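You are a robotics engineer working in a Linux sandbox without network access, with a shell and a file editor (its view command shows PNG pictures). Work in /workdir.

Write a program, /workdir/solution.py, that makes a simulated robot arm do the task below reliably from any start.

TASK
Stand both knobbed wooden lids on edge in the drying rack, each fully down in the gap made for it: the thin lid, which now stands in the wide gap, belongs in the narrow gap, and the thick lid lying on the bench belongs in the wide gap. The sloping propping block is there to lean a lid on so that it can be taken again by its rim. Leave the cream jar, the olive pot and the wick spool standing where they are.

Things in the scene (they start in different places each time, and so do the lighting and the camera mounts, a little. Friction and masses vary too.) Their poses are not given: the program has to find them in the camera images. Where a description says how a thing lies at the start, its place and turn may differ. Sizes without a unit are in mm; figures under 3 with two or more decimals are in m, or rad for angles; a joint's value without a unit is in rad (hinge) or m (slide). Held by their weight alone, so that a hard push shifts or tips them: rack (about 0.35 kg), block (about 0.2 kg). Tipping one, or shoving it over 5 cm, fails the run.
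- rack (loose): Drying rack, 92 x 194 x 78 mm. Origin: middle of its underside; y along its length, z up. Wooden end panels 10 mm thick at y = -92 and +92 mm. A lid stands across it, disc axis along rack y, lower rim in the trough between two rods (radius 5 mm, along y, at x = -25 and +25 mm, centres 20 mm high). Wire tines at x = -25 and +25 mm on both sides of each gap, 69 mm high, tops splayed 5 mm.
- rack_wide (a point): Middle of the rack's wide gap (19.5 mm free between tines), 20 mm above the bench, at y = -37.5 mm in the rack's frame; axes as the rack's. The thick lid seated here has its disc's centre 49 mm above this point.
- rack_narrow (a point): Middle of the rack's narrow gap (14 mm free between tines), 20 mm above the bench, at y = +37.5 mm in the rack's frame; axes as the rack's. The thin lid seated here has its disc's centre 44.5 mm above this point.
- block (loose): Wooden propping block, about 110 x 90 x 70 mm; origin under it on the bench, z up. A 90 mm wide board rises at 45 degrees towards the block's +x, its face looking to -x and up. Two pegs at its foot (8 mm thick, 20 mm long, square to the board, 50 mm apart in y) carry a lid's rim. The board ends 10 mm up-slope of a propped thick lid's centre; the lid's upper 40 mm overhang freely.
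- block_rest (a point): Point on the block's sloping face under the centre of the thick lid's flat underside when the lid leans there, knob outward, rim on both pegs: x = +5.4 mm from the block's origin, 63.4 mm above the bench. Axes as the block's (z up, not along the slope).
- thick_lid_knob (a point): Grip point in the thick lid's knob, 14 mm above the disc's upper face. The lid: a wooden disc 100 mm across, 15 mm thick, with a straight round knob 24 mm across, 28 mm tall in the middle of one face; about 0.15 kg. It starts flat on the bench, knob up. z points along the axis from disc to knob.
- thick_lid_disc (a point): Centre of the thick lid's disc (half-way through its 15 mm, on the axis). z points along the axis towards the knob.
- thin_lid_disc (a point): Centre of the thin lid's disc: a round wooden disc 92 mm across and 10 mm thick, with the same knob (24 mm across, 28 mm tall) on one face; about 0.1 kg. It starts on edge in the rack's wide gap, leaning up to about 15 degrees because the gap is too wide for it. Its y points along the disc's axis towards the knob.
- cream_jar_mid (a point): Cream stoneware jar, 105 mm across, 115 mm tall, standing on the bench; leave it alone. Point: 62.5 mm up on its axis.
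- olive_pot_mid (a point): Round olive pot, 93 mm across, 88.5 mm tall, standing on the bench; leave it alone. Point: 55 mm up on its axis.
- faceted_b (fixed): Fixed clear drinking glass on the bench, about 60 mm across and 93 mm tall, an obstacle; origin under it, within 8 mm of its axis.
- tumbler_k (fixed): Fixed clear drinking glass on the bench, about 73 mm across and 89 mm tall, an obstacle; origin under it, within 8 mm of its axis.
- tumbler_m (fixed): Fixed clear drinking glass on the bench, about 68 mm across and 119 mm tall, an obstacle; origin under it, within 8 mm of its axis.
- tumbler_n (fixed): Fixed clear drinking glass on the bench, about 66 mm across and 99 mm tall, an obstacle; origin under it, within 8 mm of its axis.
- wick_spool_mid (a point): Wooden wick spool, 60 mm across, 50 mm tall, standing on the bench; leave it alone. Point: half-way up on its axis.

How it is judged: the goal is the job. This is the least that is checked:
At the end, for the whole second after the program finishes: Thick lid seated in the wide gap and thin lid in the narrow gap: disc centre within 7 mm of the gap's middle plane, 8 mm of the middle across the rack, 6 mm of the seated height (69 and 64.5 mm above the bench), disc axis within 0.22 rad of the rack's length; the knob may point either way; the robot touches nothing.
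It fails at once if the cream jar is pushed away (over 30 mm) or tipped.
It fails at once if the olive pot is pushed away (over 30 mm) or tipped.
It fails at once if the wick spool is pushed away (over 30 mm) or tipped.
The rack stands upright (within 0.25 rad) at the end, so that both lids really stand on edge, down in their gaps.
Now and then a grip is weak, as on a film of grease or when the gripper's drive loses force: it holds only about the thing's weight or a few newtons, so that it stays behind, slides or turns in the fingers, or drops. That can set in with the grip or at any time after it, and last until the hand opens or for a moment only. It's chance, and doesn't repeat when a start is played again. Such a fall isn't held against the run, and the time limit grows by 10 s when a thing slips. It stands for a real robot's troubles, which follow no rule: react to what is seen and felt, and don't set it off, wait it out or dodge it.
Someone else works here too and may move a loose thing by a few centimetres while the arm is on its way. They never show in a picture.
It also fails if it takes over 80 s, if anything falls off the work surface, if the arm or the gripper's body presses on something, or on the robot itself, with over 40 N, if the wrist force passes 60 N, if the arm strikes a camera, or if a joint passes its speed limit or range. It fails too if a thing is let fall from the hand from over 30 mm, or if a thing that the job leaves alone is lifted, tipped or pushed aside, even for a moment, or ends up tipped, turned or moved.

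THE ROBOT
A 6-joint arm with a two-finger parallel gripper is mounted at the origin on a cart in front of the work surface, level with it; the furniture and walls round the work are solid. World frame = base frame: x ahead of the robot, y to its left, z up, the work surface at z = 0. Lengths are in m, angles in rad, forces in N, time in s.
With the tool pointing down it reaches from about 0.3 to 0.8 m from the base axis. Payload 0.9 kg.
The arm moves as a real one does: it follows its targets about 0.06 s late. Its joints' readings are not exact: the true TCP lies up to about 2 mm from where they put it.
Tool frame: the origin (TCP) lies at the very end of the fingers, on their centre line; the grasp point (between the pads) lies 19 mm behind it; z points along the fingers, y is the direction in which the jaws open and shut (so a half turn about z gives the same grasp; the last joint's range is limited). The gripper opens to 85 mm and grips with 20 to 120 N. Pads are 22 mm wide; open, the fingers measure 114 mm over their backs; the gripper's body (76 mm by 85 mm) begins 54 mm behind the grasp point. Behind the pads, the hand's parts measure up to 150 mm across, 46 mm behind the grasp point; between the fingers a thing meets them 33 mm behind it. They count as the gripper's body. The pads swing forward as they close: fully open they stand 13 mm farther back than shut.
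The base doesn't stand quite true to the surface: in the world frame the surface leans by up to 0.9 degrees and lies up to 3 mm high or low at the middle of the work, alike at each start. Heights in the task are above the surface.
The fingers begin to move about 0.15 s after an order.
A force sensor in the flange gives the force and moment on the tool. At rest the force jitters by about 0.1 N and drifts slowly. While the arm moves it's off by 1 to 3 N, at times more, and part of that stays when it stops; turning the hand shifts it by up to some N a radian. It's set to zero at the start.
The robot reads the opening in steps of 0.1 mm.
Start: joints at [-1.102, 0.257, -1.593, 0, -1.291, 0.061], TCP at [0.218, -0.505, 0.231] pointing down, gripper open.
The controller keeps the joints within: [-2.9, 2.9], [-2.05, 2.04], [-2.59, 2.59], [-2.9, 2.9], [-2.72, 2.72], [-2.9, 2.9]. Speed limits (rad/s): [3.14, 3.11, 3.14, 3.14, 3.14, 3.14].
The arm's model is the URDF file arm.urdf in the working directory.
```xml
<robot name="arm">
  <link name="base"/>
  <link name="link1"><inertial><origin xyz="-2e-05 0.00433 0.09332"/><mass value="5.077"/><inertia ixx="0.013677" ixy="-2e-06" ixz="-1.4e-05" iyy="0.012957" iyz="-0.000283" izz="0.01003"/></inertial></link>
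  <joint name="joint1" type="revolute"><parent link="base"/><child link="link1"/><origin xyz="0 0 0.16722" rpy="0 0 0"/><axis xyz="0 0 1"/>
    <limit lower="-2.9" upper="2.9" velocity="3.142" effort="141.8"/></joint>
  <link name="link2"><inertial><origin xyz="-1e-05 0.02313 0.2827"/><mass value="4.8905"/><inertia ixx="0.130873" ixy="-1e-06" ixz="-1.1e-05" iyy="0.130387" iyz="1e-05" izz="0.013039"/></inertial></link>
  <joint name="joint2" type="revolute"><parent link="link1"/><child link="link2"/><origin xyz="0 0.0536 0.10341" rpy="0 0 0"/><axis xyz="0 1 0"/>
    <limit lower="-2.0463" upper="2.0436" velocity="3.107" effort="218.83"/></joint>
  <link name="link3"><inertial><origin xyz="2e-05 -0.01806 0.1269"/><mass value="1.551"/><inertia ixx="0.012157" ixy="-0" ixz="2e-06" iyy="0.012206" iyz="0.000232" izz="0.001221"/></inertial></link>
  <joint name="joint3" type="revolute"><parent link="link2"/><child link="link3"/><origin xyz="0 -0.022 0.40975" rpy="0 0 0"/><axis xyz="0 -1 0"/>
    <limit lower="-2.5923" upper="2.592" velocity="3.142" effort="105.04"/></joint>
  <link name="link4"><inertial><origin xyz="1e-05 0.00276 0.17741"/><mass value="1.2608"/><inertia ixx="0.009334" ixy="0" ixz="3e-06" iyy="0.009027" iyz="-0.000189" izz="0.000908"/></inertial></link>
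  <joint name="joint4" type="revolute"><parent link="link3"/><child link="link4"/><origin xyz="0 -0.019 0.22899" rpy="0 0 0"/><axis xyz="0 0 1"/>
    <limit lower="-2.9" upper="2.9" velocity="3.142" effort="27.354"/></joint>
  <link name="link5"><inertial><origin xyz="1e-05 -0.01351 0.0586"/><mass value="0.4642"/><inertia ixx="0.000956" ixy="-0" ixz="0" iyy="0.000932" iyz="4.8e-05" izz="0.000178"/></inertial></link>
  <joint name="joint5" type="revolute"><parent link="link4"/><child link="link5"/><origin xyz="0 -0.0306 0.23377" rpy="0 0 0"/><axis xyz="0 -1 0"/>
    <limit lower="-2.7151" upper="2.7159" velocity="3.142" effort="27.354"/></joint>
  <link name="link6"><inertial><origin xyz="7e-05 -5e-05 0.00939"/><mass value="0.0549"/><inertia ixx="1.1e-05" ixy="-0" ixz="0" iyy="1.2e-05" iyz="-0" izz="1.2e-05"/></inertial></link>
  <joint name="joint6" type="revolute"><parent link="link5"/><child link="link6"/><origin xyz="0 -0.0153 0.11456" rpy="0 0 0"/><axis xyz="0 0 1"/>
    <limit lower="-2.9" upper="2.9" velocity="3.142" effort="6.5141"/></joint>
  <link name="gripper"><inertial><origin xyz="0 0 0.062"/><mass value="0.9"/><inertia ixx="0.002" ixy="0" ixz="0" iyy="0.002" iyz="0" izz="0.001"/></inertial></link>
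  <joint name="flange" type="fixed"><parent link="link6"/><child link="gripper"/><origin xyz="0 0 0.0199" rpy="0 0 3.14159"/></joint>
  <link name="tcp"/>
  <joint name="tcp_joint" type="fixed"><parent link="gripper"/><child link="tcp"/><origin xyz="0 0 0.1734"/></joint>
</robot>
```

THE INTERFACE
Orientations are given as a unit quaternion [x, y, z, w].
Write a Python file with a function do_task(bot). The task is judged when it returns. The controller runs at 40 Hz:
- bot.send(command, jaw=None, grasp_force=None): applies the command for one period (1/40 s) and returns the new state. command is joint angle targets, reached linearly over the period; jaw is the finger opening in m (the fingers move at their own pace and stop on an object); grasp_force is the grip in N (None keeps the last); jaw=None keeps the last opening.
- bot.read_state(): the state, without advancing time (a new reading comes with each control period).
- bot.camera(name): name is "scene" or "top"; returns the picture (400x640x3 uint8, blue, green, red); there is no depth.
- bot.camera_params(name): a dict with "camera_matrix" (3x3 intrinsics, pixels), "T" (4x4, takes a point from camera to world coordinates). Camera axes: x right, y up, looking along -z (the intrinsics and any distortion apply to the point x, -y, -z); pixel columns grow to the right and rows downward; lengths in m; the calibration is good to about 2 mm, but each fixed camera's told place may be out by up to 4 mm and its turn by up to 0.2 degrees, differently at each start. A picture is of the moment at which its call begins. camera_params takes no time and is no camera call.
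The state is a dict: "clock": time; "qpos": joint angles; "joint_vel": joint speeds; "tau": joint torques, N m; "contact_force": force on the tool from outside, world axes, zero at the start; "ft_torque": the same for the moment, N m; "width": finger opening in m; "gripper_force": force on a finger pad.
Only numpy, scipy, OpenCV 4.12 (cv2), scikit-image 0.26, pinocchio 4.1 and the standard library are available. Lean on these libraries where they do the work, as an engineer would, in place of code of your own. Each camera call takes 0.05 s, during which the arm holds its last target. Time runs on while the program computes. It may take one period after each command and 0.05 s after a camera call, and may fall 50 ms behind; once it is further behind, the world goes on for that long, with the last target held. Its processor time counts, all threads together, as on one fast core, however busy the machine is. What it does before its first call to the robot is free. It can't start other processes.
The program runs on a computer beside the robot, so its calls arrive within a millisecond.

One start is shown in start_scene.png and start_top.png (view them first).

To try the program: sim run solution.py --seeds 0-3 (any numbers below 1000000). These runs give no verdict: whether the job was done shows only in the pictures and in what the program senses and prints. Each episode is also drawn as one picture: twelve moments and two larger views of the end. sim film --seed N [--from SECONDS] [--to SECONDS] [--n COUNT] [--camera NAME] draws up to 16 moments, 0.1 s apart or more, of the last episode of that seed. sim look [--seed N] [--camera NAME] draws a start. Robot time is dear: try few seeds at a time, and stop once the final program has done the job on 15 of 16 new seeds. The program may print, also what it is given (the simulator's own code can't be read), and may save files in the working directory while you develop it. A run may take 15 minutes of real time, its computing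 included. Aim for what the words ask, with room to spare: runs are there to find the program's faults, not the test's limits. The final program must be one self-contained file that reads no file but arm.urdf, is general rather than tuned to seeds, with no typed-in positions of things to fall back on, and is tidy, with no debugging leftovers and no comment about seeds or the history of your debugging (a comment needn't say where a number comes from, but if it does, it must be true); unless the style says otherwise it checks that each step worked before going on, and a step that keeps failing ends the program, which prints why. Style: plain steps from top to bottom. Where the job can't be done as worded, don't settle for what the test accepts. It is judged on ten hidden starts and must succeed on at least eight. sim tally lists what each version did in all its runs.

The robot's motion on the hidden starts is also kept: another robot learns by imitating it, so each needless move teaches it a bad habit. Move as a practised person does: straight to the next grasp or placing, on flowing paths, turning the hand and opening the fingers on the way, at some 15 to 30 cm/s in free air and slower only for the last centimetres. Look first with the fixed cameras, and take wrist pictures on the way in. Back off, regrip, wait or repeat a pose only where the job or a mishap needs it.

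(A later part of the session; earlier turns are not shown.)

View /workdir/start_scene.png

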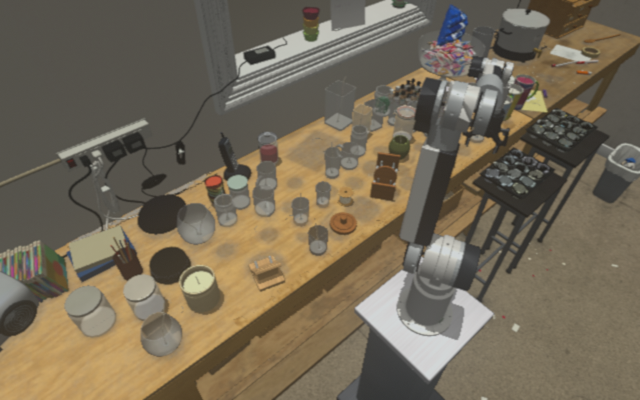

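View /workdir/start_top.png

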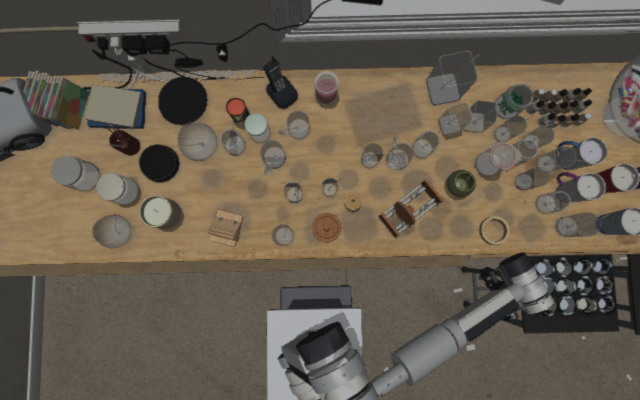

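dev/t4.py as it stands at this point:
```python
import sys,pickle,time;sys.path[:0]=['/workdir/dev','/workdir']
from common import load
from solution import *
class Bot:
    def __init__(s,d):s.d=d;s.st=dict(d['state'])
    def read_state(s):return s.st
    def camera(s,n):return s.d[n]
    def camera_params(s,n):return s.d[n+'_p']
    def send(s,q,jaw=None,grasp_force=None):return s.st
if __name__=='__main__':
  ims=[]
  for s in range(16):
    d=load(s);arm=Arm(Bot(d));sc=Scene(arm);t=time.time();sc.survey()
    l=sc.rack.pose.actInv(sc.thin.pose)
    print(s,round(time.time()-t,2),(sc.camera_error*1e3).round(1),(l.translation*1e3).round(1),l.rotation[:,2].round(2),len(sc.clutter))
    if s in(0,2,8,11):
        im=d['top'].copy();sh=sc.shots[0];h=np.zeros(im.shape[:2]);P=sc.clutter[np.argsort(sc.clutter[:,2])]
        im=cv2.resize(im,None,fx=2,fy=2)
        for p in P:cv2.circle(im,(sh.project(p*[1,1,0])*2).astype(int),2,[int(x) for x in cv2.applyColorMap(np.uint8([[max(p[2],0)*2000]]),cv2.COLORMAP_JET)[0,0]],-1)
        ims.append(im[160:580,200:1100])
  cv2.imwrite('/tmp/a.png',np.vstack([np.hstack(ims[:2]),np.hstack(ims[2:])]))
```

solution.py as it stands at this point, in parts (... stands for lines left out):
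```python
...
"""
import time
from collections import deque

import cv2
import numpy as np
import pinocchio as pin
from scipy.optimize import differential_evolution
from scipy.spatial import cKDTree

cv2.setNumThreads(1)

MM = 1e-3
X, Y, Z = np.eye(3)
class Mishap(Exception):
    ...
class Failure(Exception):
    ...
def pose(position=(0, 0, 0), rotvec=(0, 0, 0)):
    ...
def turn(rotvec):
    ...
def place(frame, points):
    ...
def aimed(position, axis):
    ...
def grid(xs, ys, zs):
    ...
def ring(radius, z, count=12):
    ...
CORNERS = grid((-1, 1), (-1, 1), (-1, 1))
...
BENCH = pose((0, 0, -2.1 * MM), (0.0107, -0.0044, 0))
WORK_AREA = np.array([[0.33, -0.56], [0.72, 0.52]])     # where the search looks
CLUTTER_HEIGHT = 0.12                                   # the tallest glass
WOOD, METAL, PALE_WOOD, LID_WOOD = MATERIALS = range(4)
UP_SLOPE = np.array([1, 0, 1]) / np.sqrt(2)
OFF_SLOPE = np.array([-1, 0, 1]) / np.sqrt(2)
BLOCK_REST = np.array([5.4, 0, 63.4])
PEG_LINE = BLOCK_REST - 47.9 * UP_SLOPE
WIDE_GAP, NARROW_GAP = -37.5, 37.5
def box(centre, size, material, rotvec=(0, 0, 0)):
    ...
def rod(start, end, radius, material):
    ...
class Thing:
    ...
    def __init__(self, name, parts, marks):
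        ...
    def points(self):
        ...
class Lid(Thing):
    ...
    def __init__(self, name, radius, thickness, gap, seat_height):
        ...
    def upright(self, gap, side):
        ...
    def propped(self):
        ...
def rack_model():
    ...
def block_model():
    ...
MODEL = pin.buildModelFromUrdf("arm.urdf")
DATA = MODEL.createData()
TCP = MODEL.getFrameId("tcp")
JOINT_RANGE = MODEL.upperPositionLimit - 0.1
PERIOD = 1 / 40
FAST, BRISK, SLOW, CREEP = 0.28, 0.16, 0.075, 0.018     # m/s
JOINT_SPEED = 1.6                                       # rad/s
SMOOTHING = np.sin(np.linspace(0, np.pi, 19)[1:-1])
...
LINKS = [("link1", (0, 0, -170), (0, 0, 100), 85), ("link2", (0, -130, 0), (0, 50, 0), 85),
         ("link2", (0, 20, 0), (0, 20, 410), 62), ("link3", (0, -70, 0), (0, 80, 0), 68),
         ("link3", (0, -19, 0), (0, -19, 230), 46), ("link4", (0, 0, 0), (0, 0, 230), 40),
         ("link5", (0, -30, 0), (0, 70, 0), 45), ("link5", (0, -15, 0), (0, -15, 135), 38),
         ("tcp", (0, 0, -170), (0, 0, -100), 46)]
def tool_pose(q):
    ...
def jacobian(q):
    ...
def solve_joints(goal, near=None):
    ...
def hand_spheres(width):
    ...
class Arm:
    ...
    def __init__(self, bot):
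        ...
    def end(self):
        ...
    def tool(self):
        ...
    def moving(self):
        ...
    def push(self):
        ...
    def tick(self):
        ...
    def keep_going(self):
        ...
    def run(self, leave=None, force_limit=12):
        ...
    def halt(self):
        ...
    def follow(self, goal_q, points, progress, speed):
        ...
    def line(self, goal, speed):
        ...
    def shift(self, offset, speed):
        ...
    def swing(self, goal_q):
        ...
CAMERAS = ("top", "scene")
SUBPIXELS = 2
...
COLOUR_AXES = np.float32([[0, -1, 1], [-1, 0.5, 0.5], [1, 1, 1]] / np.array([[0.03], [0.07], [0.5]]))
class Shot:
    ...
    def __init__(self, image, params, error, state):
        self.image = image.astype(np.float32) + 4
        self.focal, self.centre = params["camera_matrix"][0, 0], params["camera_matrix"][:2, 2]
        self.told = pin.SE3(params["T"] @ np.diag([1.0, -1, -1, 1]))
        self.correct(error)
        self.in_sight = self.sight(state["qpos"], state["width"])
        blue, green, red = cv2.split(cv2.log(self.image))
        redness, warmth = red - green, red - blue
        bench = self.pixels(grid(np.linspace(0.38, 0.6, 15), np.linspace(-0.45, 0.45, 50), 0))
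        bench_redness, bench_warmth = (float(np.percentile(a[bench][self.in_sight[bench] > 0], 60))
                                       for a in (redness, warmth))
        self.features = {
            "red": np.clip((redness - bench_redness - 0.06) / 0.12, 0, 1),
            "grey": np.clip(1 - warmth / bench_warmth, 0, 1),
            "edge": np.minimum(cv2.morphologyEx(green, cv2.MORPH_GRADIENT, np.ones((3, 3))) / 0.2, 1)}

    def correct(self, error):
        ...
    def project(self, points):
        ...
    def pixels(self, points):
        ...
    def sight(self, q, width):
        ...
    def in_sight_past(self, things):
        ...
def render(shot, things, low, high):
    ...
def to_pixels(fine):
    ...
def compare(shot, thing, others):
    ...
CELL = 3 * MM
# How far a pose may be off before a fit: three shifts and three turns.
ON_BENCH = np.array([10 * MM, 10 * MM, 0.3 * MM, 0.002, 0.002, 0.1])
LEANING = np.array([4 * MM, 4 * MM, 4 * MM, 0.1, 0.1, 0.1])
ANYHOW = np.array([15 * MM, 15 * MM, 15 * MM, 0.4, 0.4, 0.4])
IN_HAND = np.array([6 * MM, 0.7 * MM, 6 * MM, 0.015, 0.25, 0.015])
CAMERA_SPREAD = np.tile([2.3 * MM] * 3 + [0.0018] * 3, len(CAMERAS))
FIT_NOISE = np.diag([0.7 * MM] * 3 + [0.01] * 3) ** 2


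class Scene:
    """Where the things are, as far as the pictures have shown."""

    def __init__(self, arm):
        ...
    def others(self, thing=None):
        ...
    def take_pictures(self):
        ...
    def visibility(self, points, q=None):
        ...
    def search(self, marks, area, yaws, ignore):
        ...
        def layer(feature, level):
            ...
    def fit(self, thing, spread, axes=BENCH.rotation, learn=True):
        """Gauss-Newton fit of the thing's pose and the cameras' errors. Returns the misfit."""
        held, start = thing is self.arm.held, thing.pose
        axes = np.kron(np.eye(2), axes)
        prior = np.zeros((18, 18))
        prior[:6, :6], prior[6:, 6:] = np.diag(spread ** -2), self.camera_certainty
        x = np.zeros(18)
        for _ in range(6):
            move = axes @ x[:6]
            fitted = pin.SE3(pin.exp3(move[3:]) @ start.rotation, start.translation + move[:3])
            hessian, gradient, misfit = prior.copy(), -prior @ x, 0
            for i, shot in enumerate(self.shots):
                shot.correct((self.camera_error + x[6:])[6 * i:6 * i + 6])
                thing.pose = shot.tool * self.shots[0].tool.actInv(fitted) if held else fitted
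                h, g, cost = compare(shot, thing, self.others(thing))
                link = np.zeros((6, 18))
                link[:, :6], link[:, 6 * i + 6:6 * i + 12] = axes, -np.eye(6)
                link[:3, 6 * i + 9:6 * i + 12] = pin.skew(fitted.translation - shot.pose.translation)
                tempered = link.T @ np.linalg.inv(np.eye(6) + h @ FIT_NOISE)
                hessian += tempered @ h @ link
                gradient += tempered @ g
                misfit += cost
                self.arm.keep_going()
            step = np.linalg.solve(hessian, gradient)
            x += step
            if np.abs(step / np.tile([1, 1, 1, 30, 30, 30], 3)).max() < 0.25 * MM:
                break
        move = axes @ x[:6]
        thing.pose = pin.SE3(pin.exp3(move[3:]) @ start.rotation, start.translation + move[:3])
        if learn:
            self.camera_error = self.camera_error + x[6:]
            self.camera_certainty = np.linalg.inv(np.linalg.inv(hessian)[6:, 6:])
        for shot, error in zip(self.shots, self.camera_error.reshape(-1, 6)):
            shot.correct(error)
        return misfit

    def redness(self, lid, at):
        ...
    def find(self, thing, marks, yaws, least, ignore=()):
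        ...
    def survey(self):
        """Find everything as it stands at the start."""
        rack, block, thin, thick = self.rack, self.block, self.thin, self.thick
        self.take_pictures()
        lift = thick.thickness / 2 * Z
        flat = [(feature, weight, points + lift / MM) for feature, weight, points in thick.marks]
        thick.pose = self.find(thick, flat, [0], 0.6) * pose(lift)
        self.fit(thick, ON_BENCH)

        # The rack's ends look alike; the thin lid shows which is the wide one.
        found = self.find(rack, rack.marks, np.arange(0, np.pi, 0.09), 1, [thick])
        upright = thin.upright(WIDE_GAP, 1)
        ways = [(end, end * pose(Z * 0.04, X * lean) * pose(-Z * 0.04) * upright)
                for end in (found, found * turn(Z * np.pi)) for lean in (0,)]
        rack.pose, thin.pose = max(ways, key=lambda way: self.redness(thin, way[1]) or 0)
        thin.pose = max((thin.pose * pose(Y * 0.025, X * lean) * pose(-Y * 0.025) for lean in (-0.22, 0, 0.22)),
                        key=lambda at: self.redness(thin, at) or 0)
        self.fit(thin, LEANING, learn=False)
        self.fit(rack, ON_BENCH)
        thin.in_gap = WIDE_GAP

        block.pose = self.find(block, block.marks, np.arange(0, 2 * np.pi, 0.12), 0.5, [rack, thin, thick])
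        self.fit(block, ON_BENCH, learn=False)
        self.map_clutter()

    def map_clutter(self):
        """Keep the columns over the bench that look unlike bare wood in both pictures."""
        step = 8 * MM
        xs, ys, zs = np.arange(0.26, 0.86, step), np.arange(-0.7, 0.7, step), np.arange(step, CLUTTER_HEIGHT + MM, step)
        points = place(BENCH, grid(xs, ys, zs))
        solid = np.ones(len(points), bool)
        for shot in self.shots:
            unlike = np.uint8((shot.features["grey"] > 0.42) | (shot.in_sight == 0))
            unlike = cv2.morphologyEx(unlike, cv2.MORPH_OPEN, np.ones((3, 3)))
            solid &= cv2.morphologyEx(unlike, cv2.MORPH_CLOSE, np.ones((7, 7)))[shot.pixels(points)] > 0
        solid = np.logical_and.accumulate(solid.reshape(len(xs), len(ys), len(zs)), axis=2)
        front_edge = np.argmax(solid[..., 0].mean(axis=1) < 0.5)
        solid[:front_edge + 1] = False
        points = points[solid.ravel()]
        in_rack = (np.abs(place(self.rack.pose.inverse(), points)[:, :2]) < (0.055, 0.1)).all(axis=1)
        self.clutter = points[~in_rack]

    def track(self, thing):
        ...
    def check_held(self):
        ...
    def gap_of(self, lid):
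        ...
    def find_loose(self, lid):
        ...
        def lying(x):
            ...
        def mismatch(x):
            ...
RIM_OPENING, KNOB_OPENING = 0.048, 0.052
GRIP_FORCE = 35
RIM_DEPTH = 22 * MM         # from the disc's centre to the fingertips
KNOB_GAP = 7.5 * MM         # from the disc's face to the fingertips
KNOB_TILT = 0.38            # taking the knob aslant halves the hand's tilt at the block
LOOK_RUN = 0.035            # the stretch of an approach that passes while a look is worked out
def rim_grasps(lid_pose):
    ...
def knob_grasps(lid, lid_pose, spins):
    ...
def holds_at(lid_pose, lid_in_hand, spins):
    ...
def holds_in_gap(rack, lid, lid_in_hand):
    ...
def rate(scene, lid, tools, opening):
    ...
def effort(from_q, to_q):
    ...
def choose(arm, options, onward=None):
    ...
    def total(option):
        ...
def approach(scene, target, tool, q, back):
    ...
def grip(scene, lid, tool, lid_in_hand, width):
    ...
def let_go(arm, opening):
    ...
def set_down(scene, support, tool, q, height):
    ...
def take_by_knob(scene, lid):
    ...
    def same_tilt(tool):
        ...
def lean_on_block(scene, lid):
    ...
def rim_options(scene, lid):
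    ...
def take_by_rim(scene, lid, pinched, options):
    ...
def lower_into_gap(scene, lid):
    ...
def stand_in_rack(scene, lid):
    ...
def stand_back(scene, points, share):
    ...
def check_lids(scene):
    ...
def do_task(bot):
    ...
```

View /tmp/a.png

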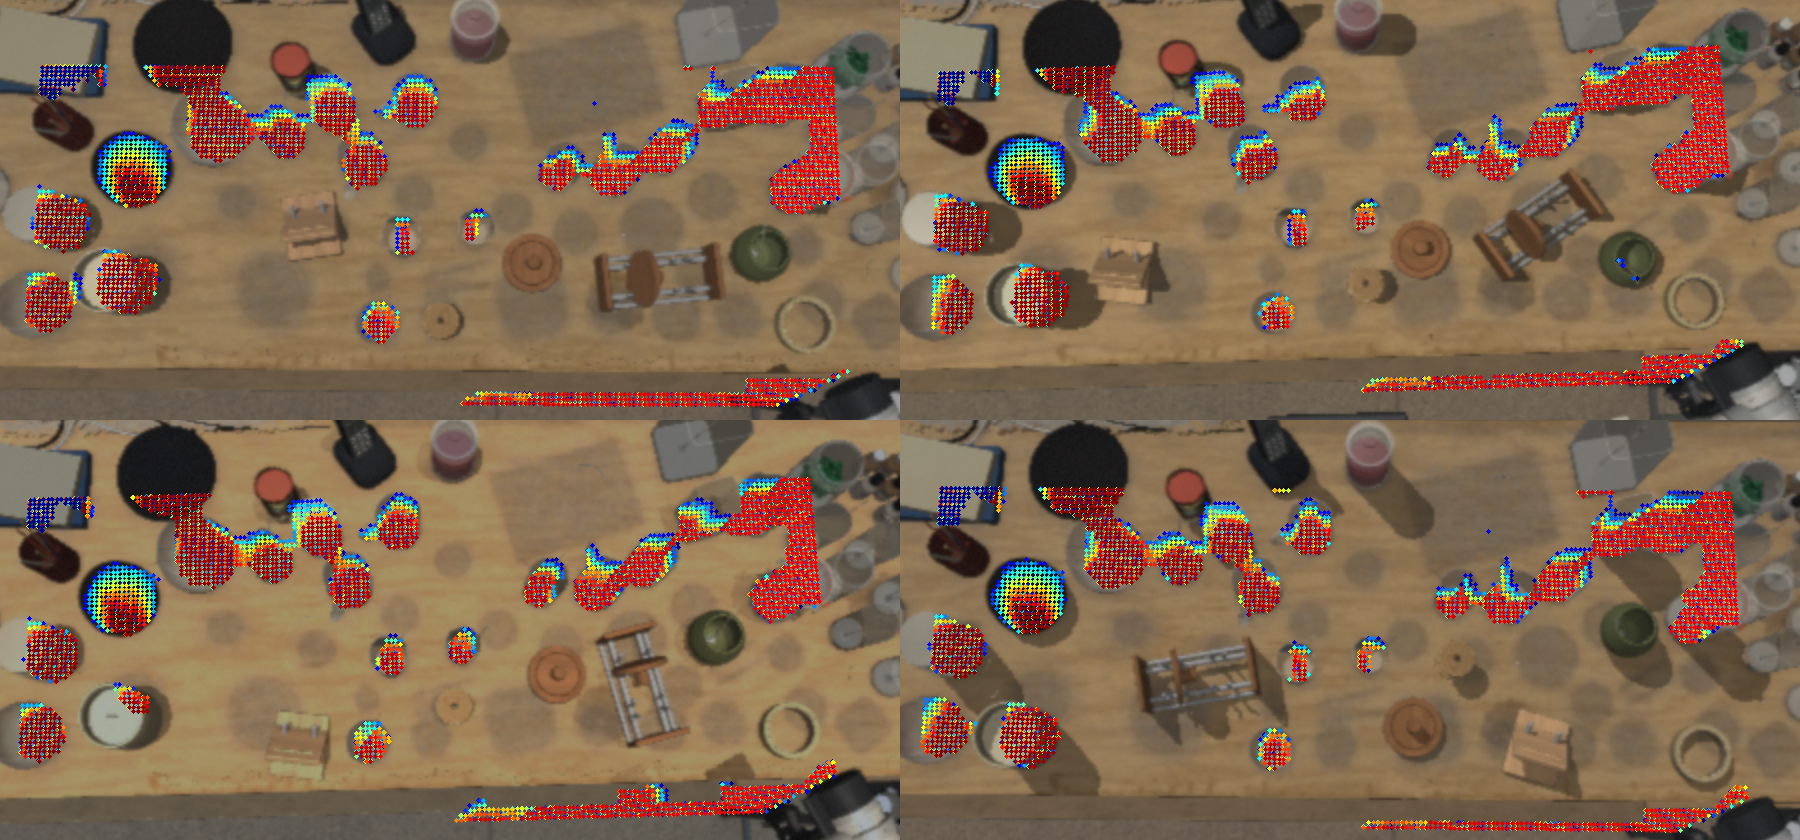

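```bash
cd /workdir; python3 - <<'E'
s=open('solution.py').read()
s=s.replace('''                link[:3, 6 * i + 9:6 * i + 12] = pin.skew(fitted.translation - shot.pose.translation)
                tempered = link.T @ np.linalg.inv(np.eye(6) + h @ FIT_NOISE)
''','''                ray = fitted.translation - shot.pose.translation
                link[:3, 6 * i + 9:6 * i + 12] = pin.skew(ray)
                noise = np.diag(FIT_NOISE ** 2)
                noise[:3, :3] += 0.05 ** 2 * np.outer(ray, ray)     # apparent size says little about distance
                tempered = link.T @ np.linalg.inv(np.eye(6) + h @ noise)
''').replace("FIT_NOISE = np.diag([0.7 * MM] * 3 + [0.01] * 3) ** 2","FIT_NOISE = np.array([0.7 * MM] * 3 + [0.02] * 3)")
s=s.replace('''            "edge": np.min''','''            "green": np.clip((warmth * bench_redness / bench_warmth - redness) / 0.3, 0, 1),
            "edge": np.min''')
s=s.replace('''            unlike = np.uint8((shot.features["grey"] > 0.42) | (shot.in_sight == 0))
            unlike = cv2.morphologyEx(unlike, cv2.MORPH_OPEN, np.ones((3, 3)))
            solid &= cv2.morphologyEx(unlike, cv2.MORPH_CLOSE, np.ones((7, 7)))[shot.pixels(points)] > 0
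''','''            unlike = np.uint8((shot.features["grey"] > 0.36) | (shot.features["green"] > 0.5) | (shot.in_sight == 0))
            unlike = cv2.morphologyEx(cv2.medianBlur(unlike, 3), cv2.MORPH_CLOSE, np.ones((5, 5)))
            solid &= cv2.dilate(cv2.erode(unlike, np.ones((5, 5))), np.ones((7, 7)))[shot.pixels(points)] > 0
''')
s=s.replace('''np.arange(0.26, 0.86, step)''','np.arange(WORK_AREA[0, 0], 0.82, step)').replace('''        front_edge = np.argmax(solid[..., 0].mean(axis=1) < 0.5)
        solid[:front_edge + 1] = False
        points = points[solid.ravel()]''','''        points = points[(solid & ~binary_erosion(solid)).ravel()]''').replace("from scipy.optimize","from scipy.ndimage import binary_erosion\nfrom scipy.optimize")
s=s.replace('''        upright = thin.upright(WIDE_GAP, 1)
        ways = [(end, end * pose(Z * 0.04, X * lean) * pose(-Z * 0.04) * upright)
                for end in (found, found * turn(Z * np.pi)) for lean in (0,)]
        rack.pose, thin.pose = max(ways, key=lambda way: self.redness(thin, way[1]) or 0)
        thin.pose = max((thin.pose * pose(Y * 0.025, X * lean) * pose(-Y * 0.025) for lean in (-0.22, 0, 0.22)),
                        key=lambda at: self.redness(thin, at) or 0)
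''','''        ways = [(end, end * thin.upright(WIDE_GAP, 1) * pose(Y * 0.025, X * lean) * pose(-Y * 0.025))
                for end in (found, found * turn(Z * np.pi)) for lean in (-0.2, 0, 0.2)]
        rack.pose, thin.pose = max(ways, key=lambda way: self.redness(thin, way[1]) or 0)
''')
open('solution.py','w').write(s)
E
sed -i 's/if s in(0,2,8,11)/if s in(0,2,8,6)/' dev/t4.py; OMP_NUM_THREADS=1 python3 dev/t4.py
```

View /tmp/a.png

```text
0 0.67 [-1.6 -0.1 -0.1  0.   1.6 -0.4  1.7  0.1  1.  -0.5 -1.7  1.2] [ -0.5 -33.5  62.3] [ 0.    0.96 -0.3 ] 13571
1 0.41 [ 0.9 -0.3 -0.7 -0.5 -0.6  0.  -0.8  0.3  0.4 -0.2  0.5 -0.2] [  1.2 -30.5  65. ] [-0.01  0.96 -0.28] 13102
2 0.48 [-0.8  1.1 -0.1  1.2  0.9 -0.2  0.7 -0.9  1.  -1.2 -1.   0.1] [  0.4 -37.8  58.9] [ 0.06  0.99 -0.14] 13356
3 0.46 [ 0.7  0.5  0.2  0.6 -0.6  0.2 -0.6 -0.5 -0.3  0.3  0.6 -0.7] [  0.2 -27.6  67.5] [-0.    0.98 -0.18] 13492
4 0.41 [ 0.9 -0.2 -0.4 -0.4 -0.8  0.2 -0.8  0.2  0.1  0.3  0.7 -0.5] [ -0.4 -32.8  60.6] [ 0.    0.96 -0.28] 13334
5 0.42 [ 0.9  0.   0.1  0.  -0.7 -0.7 -1.  -0.2 -0.5 -0.3  1.   0.1] [  0.1 -35.1  64.5] [ 0.03  0.98 -0.17] 13051
6 0.41 [ 0.8  0.3  0.1  0.3 -0.8  0.1 -0.6 -0.3 -0.1  0.   0.6 -0.5] [ -1.1 -30.7  65.5] [-0.01  0.99 -0.17] 12649
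7 0.54 [-1.2  0.1  0.3  0.1  1.2 -0.2  1.1 -0.3  0.5 -0.4 -0.9  0.6] [  0.4 -33.6  62.6] [ 0.    0.98 -0.19] 13321
8 0.42 [ 1.3 -0.2 -0.  -0.1 -1.4  0.3 -1.3  0.1 -0.6  0.4  1.3 -0.9] [  1.  -32.2  65.9] [-0.    0.98 -0.19] 13163
9 0.54 [-0.9  0.2 -0.2  0.2  0.8  0.1  0.9 -0.2  1.  -0.7 -1.   0.2] [ -0.2 -32.9  65. ] [-0.01  0.97 -0.23] 13350
10 0.45 [ 0.  -0.3 -0.2 -0.3 -0.   0.   0.   0.2  0.3 -0.  -0.  -0. ] [  0.  -33.1  63.2] [ 0.    0.94 -0.34] 13238
11 0.57 [ 0.1  0.3  0.   0.4 -0.   0.4 -0.1 -0.2  0.1  0.  -0.1 -0.4] [  0.1 -34.3  63.8] [-0.01  0.99 -0.15] 13678
12 0.53 [-0.1 -0.9  0.  -0.8  0.2  0.   0.   0.9 -0.5  1.   0.3  0.3] [  0.1 -33.7  62.7] [ 0.02  0.97 -0.23] 13716
13 0.41 [-0.7 -0.3  0.2 -0.2  0.8 -0.1  0.6  0.2 -0.1  0.4 -0.3  0.4] [ -0.2 -33.   62.2] [-0.02  0.99 -0.15] 13307
14 0.48 [ 0.7  0.   0.  -0.1 -0.7  0.2 -0.6 -0.3 -0.1 -0.2  0.5 -0.6] [ -0.1 -30.7  65.6] [-0.01  0.99 -0.16] 13210
15 0.46 [-0.3 -0.7 -0.9 -0.8  0.4 -0.2  0.2  0.9  0.8 -0.  -0.5  0.7] [  0.6 -33.   66.9] [-0.01  0.99 -0.17] 12734
```

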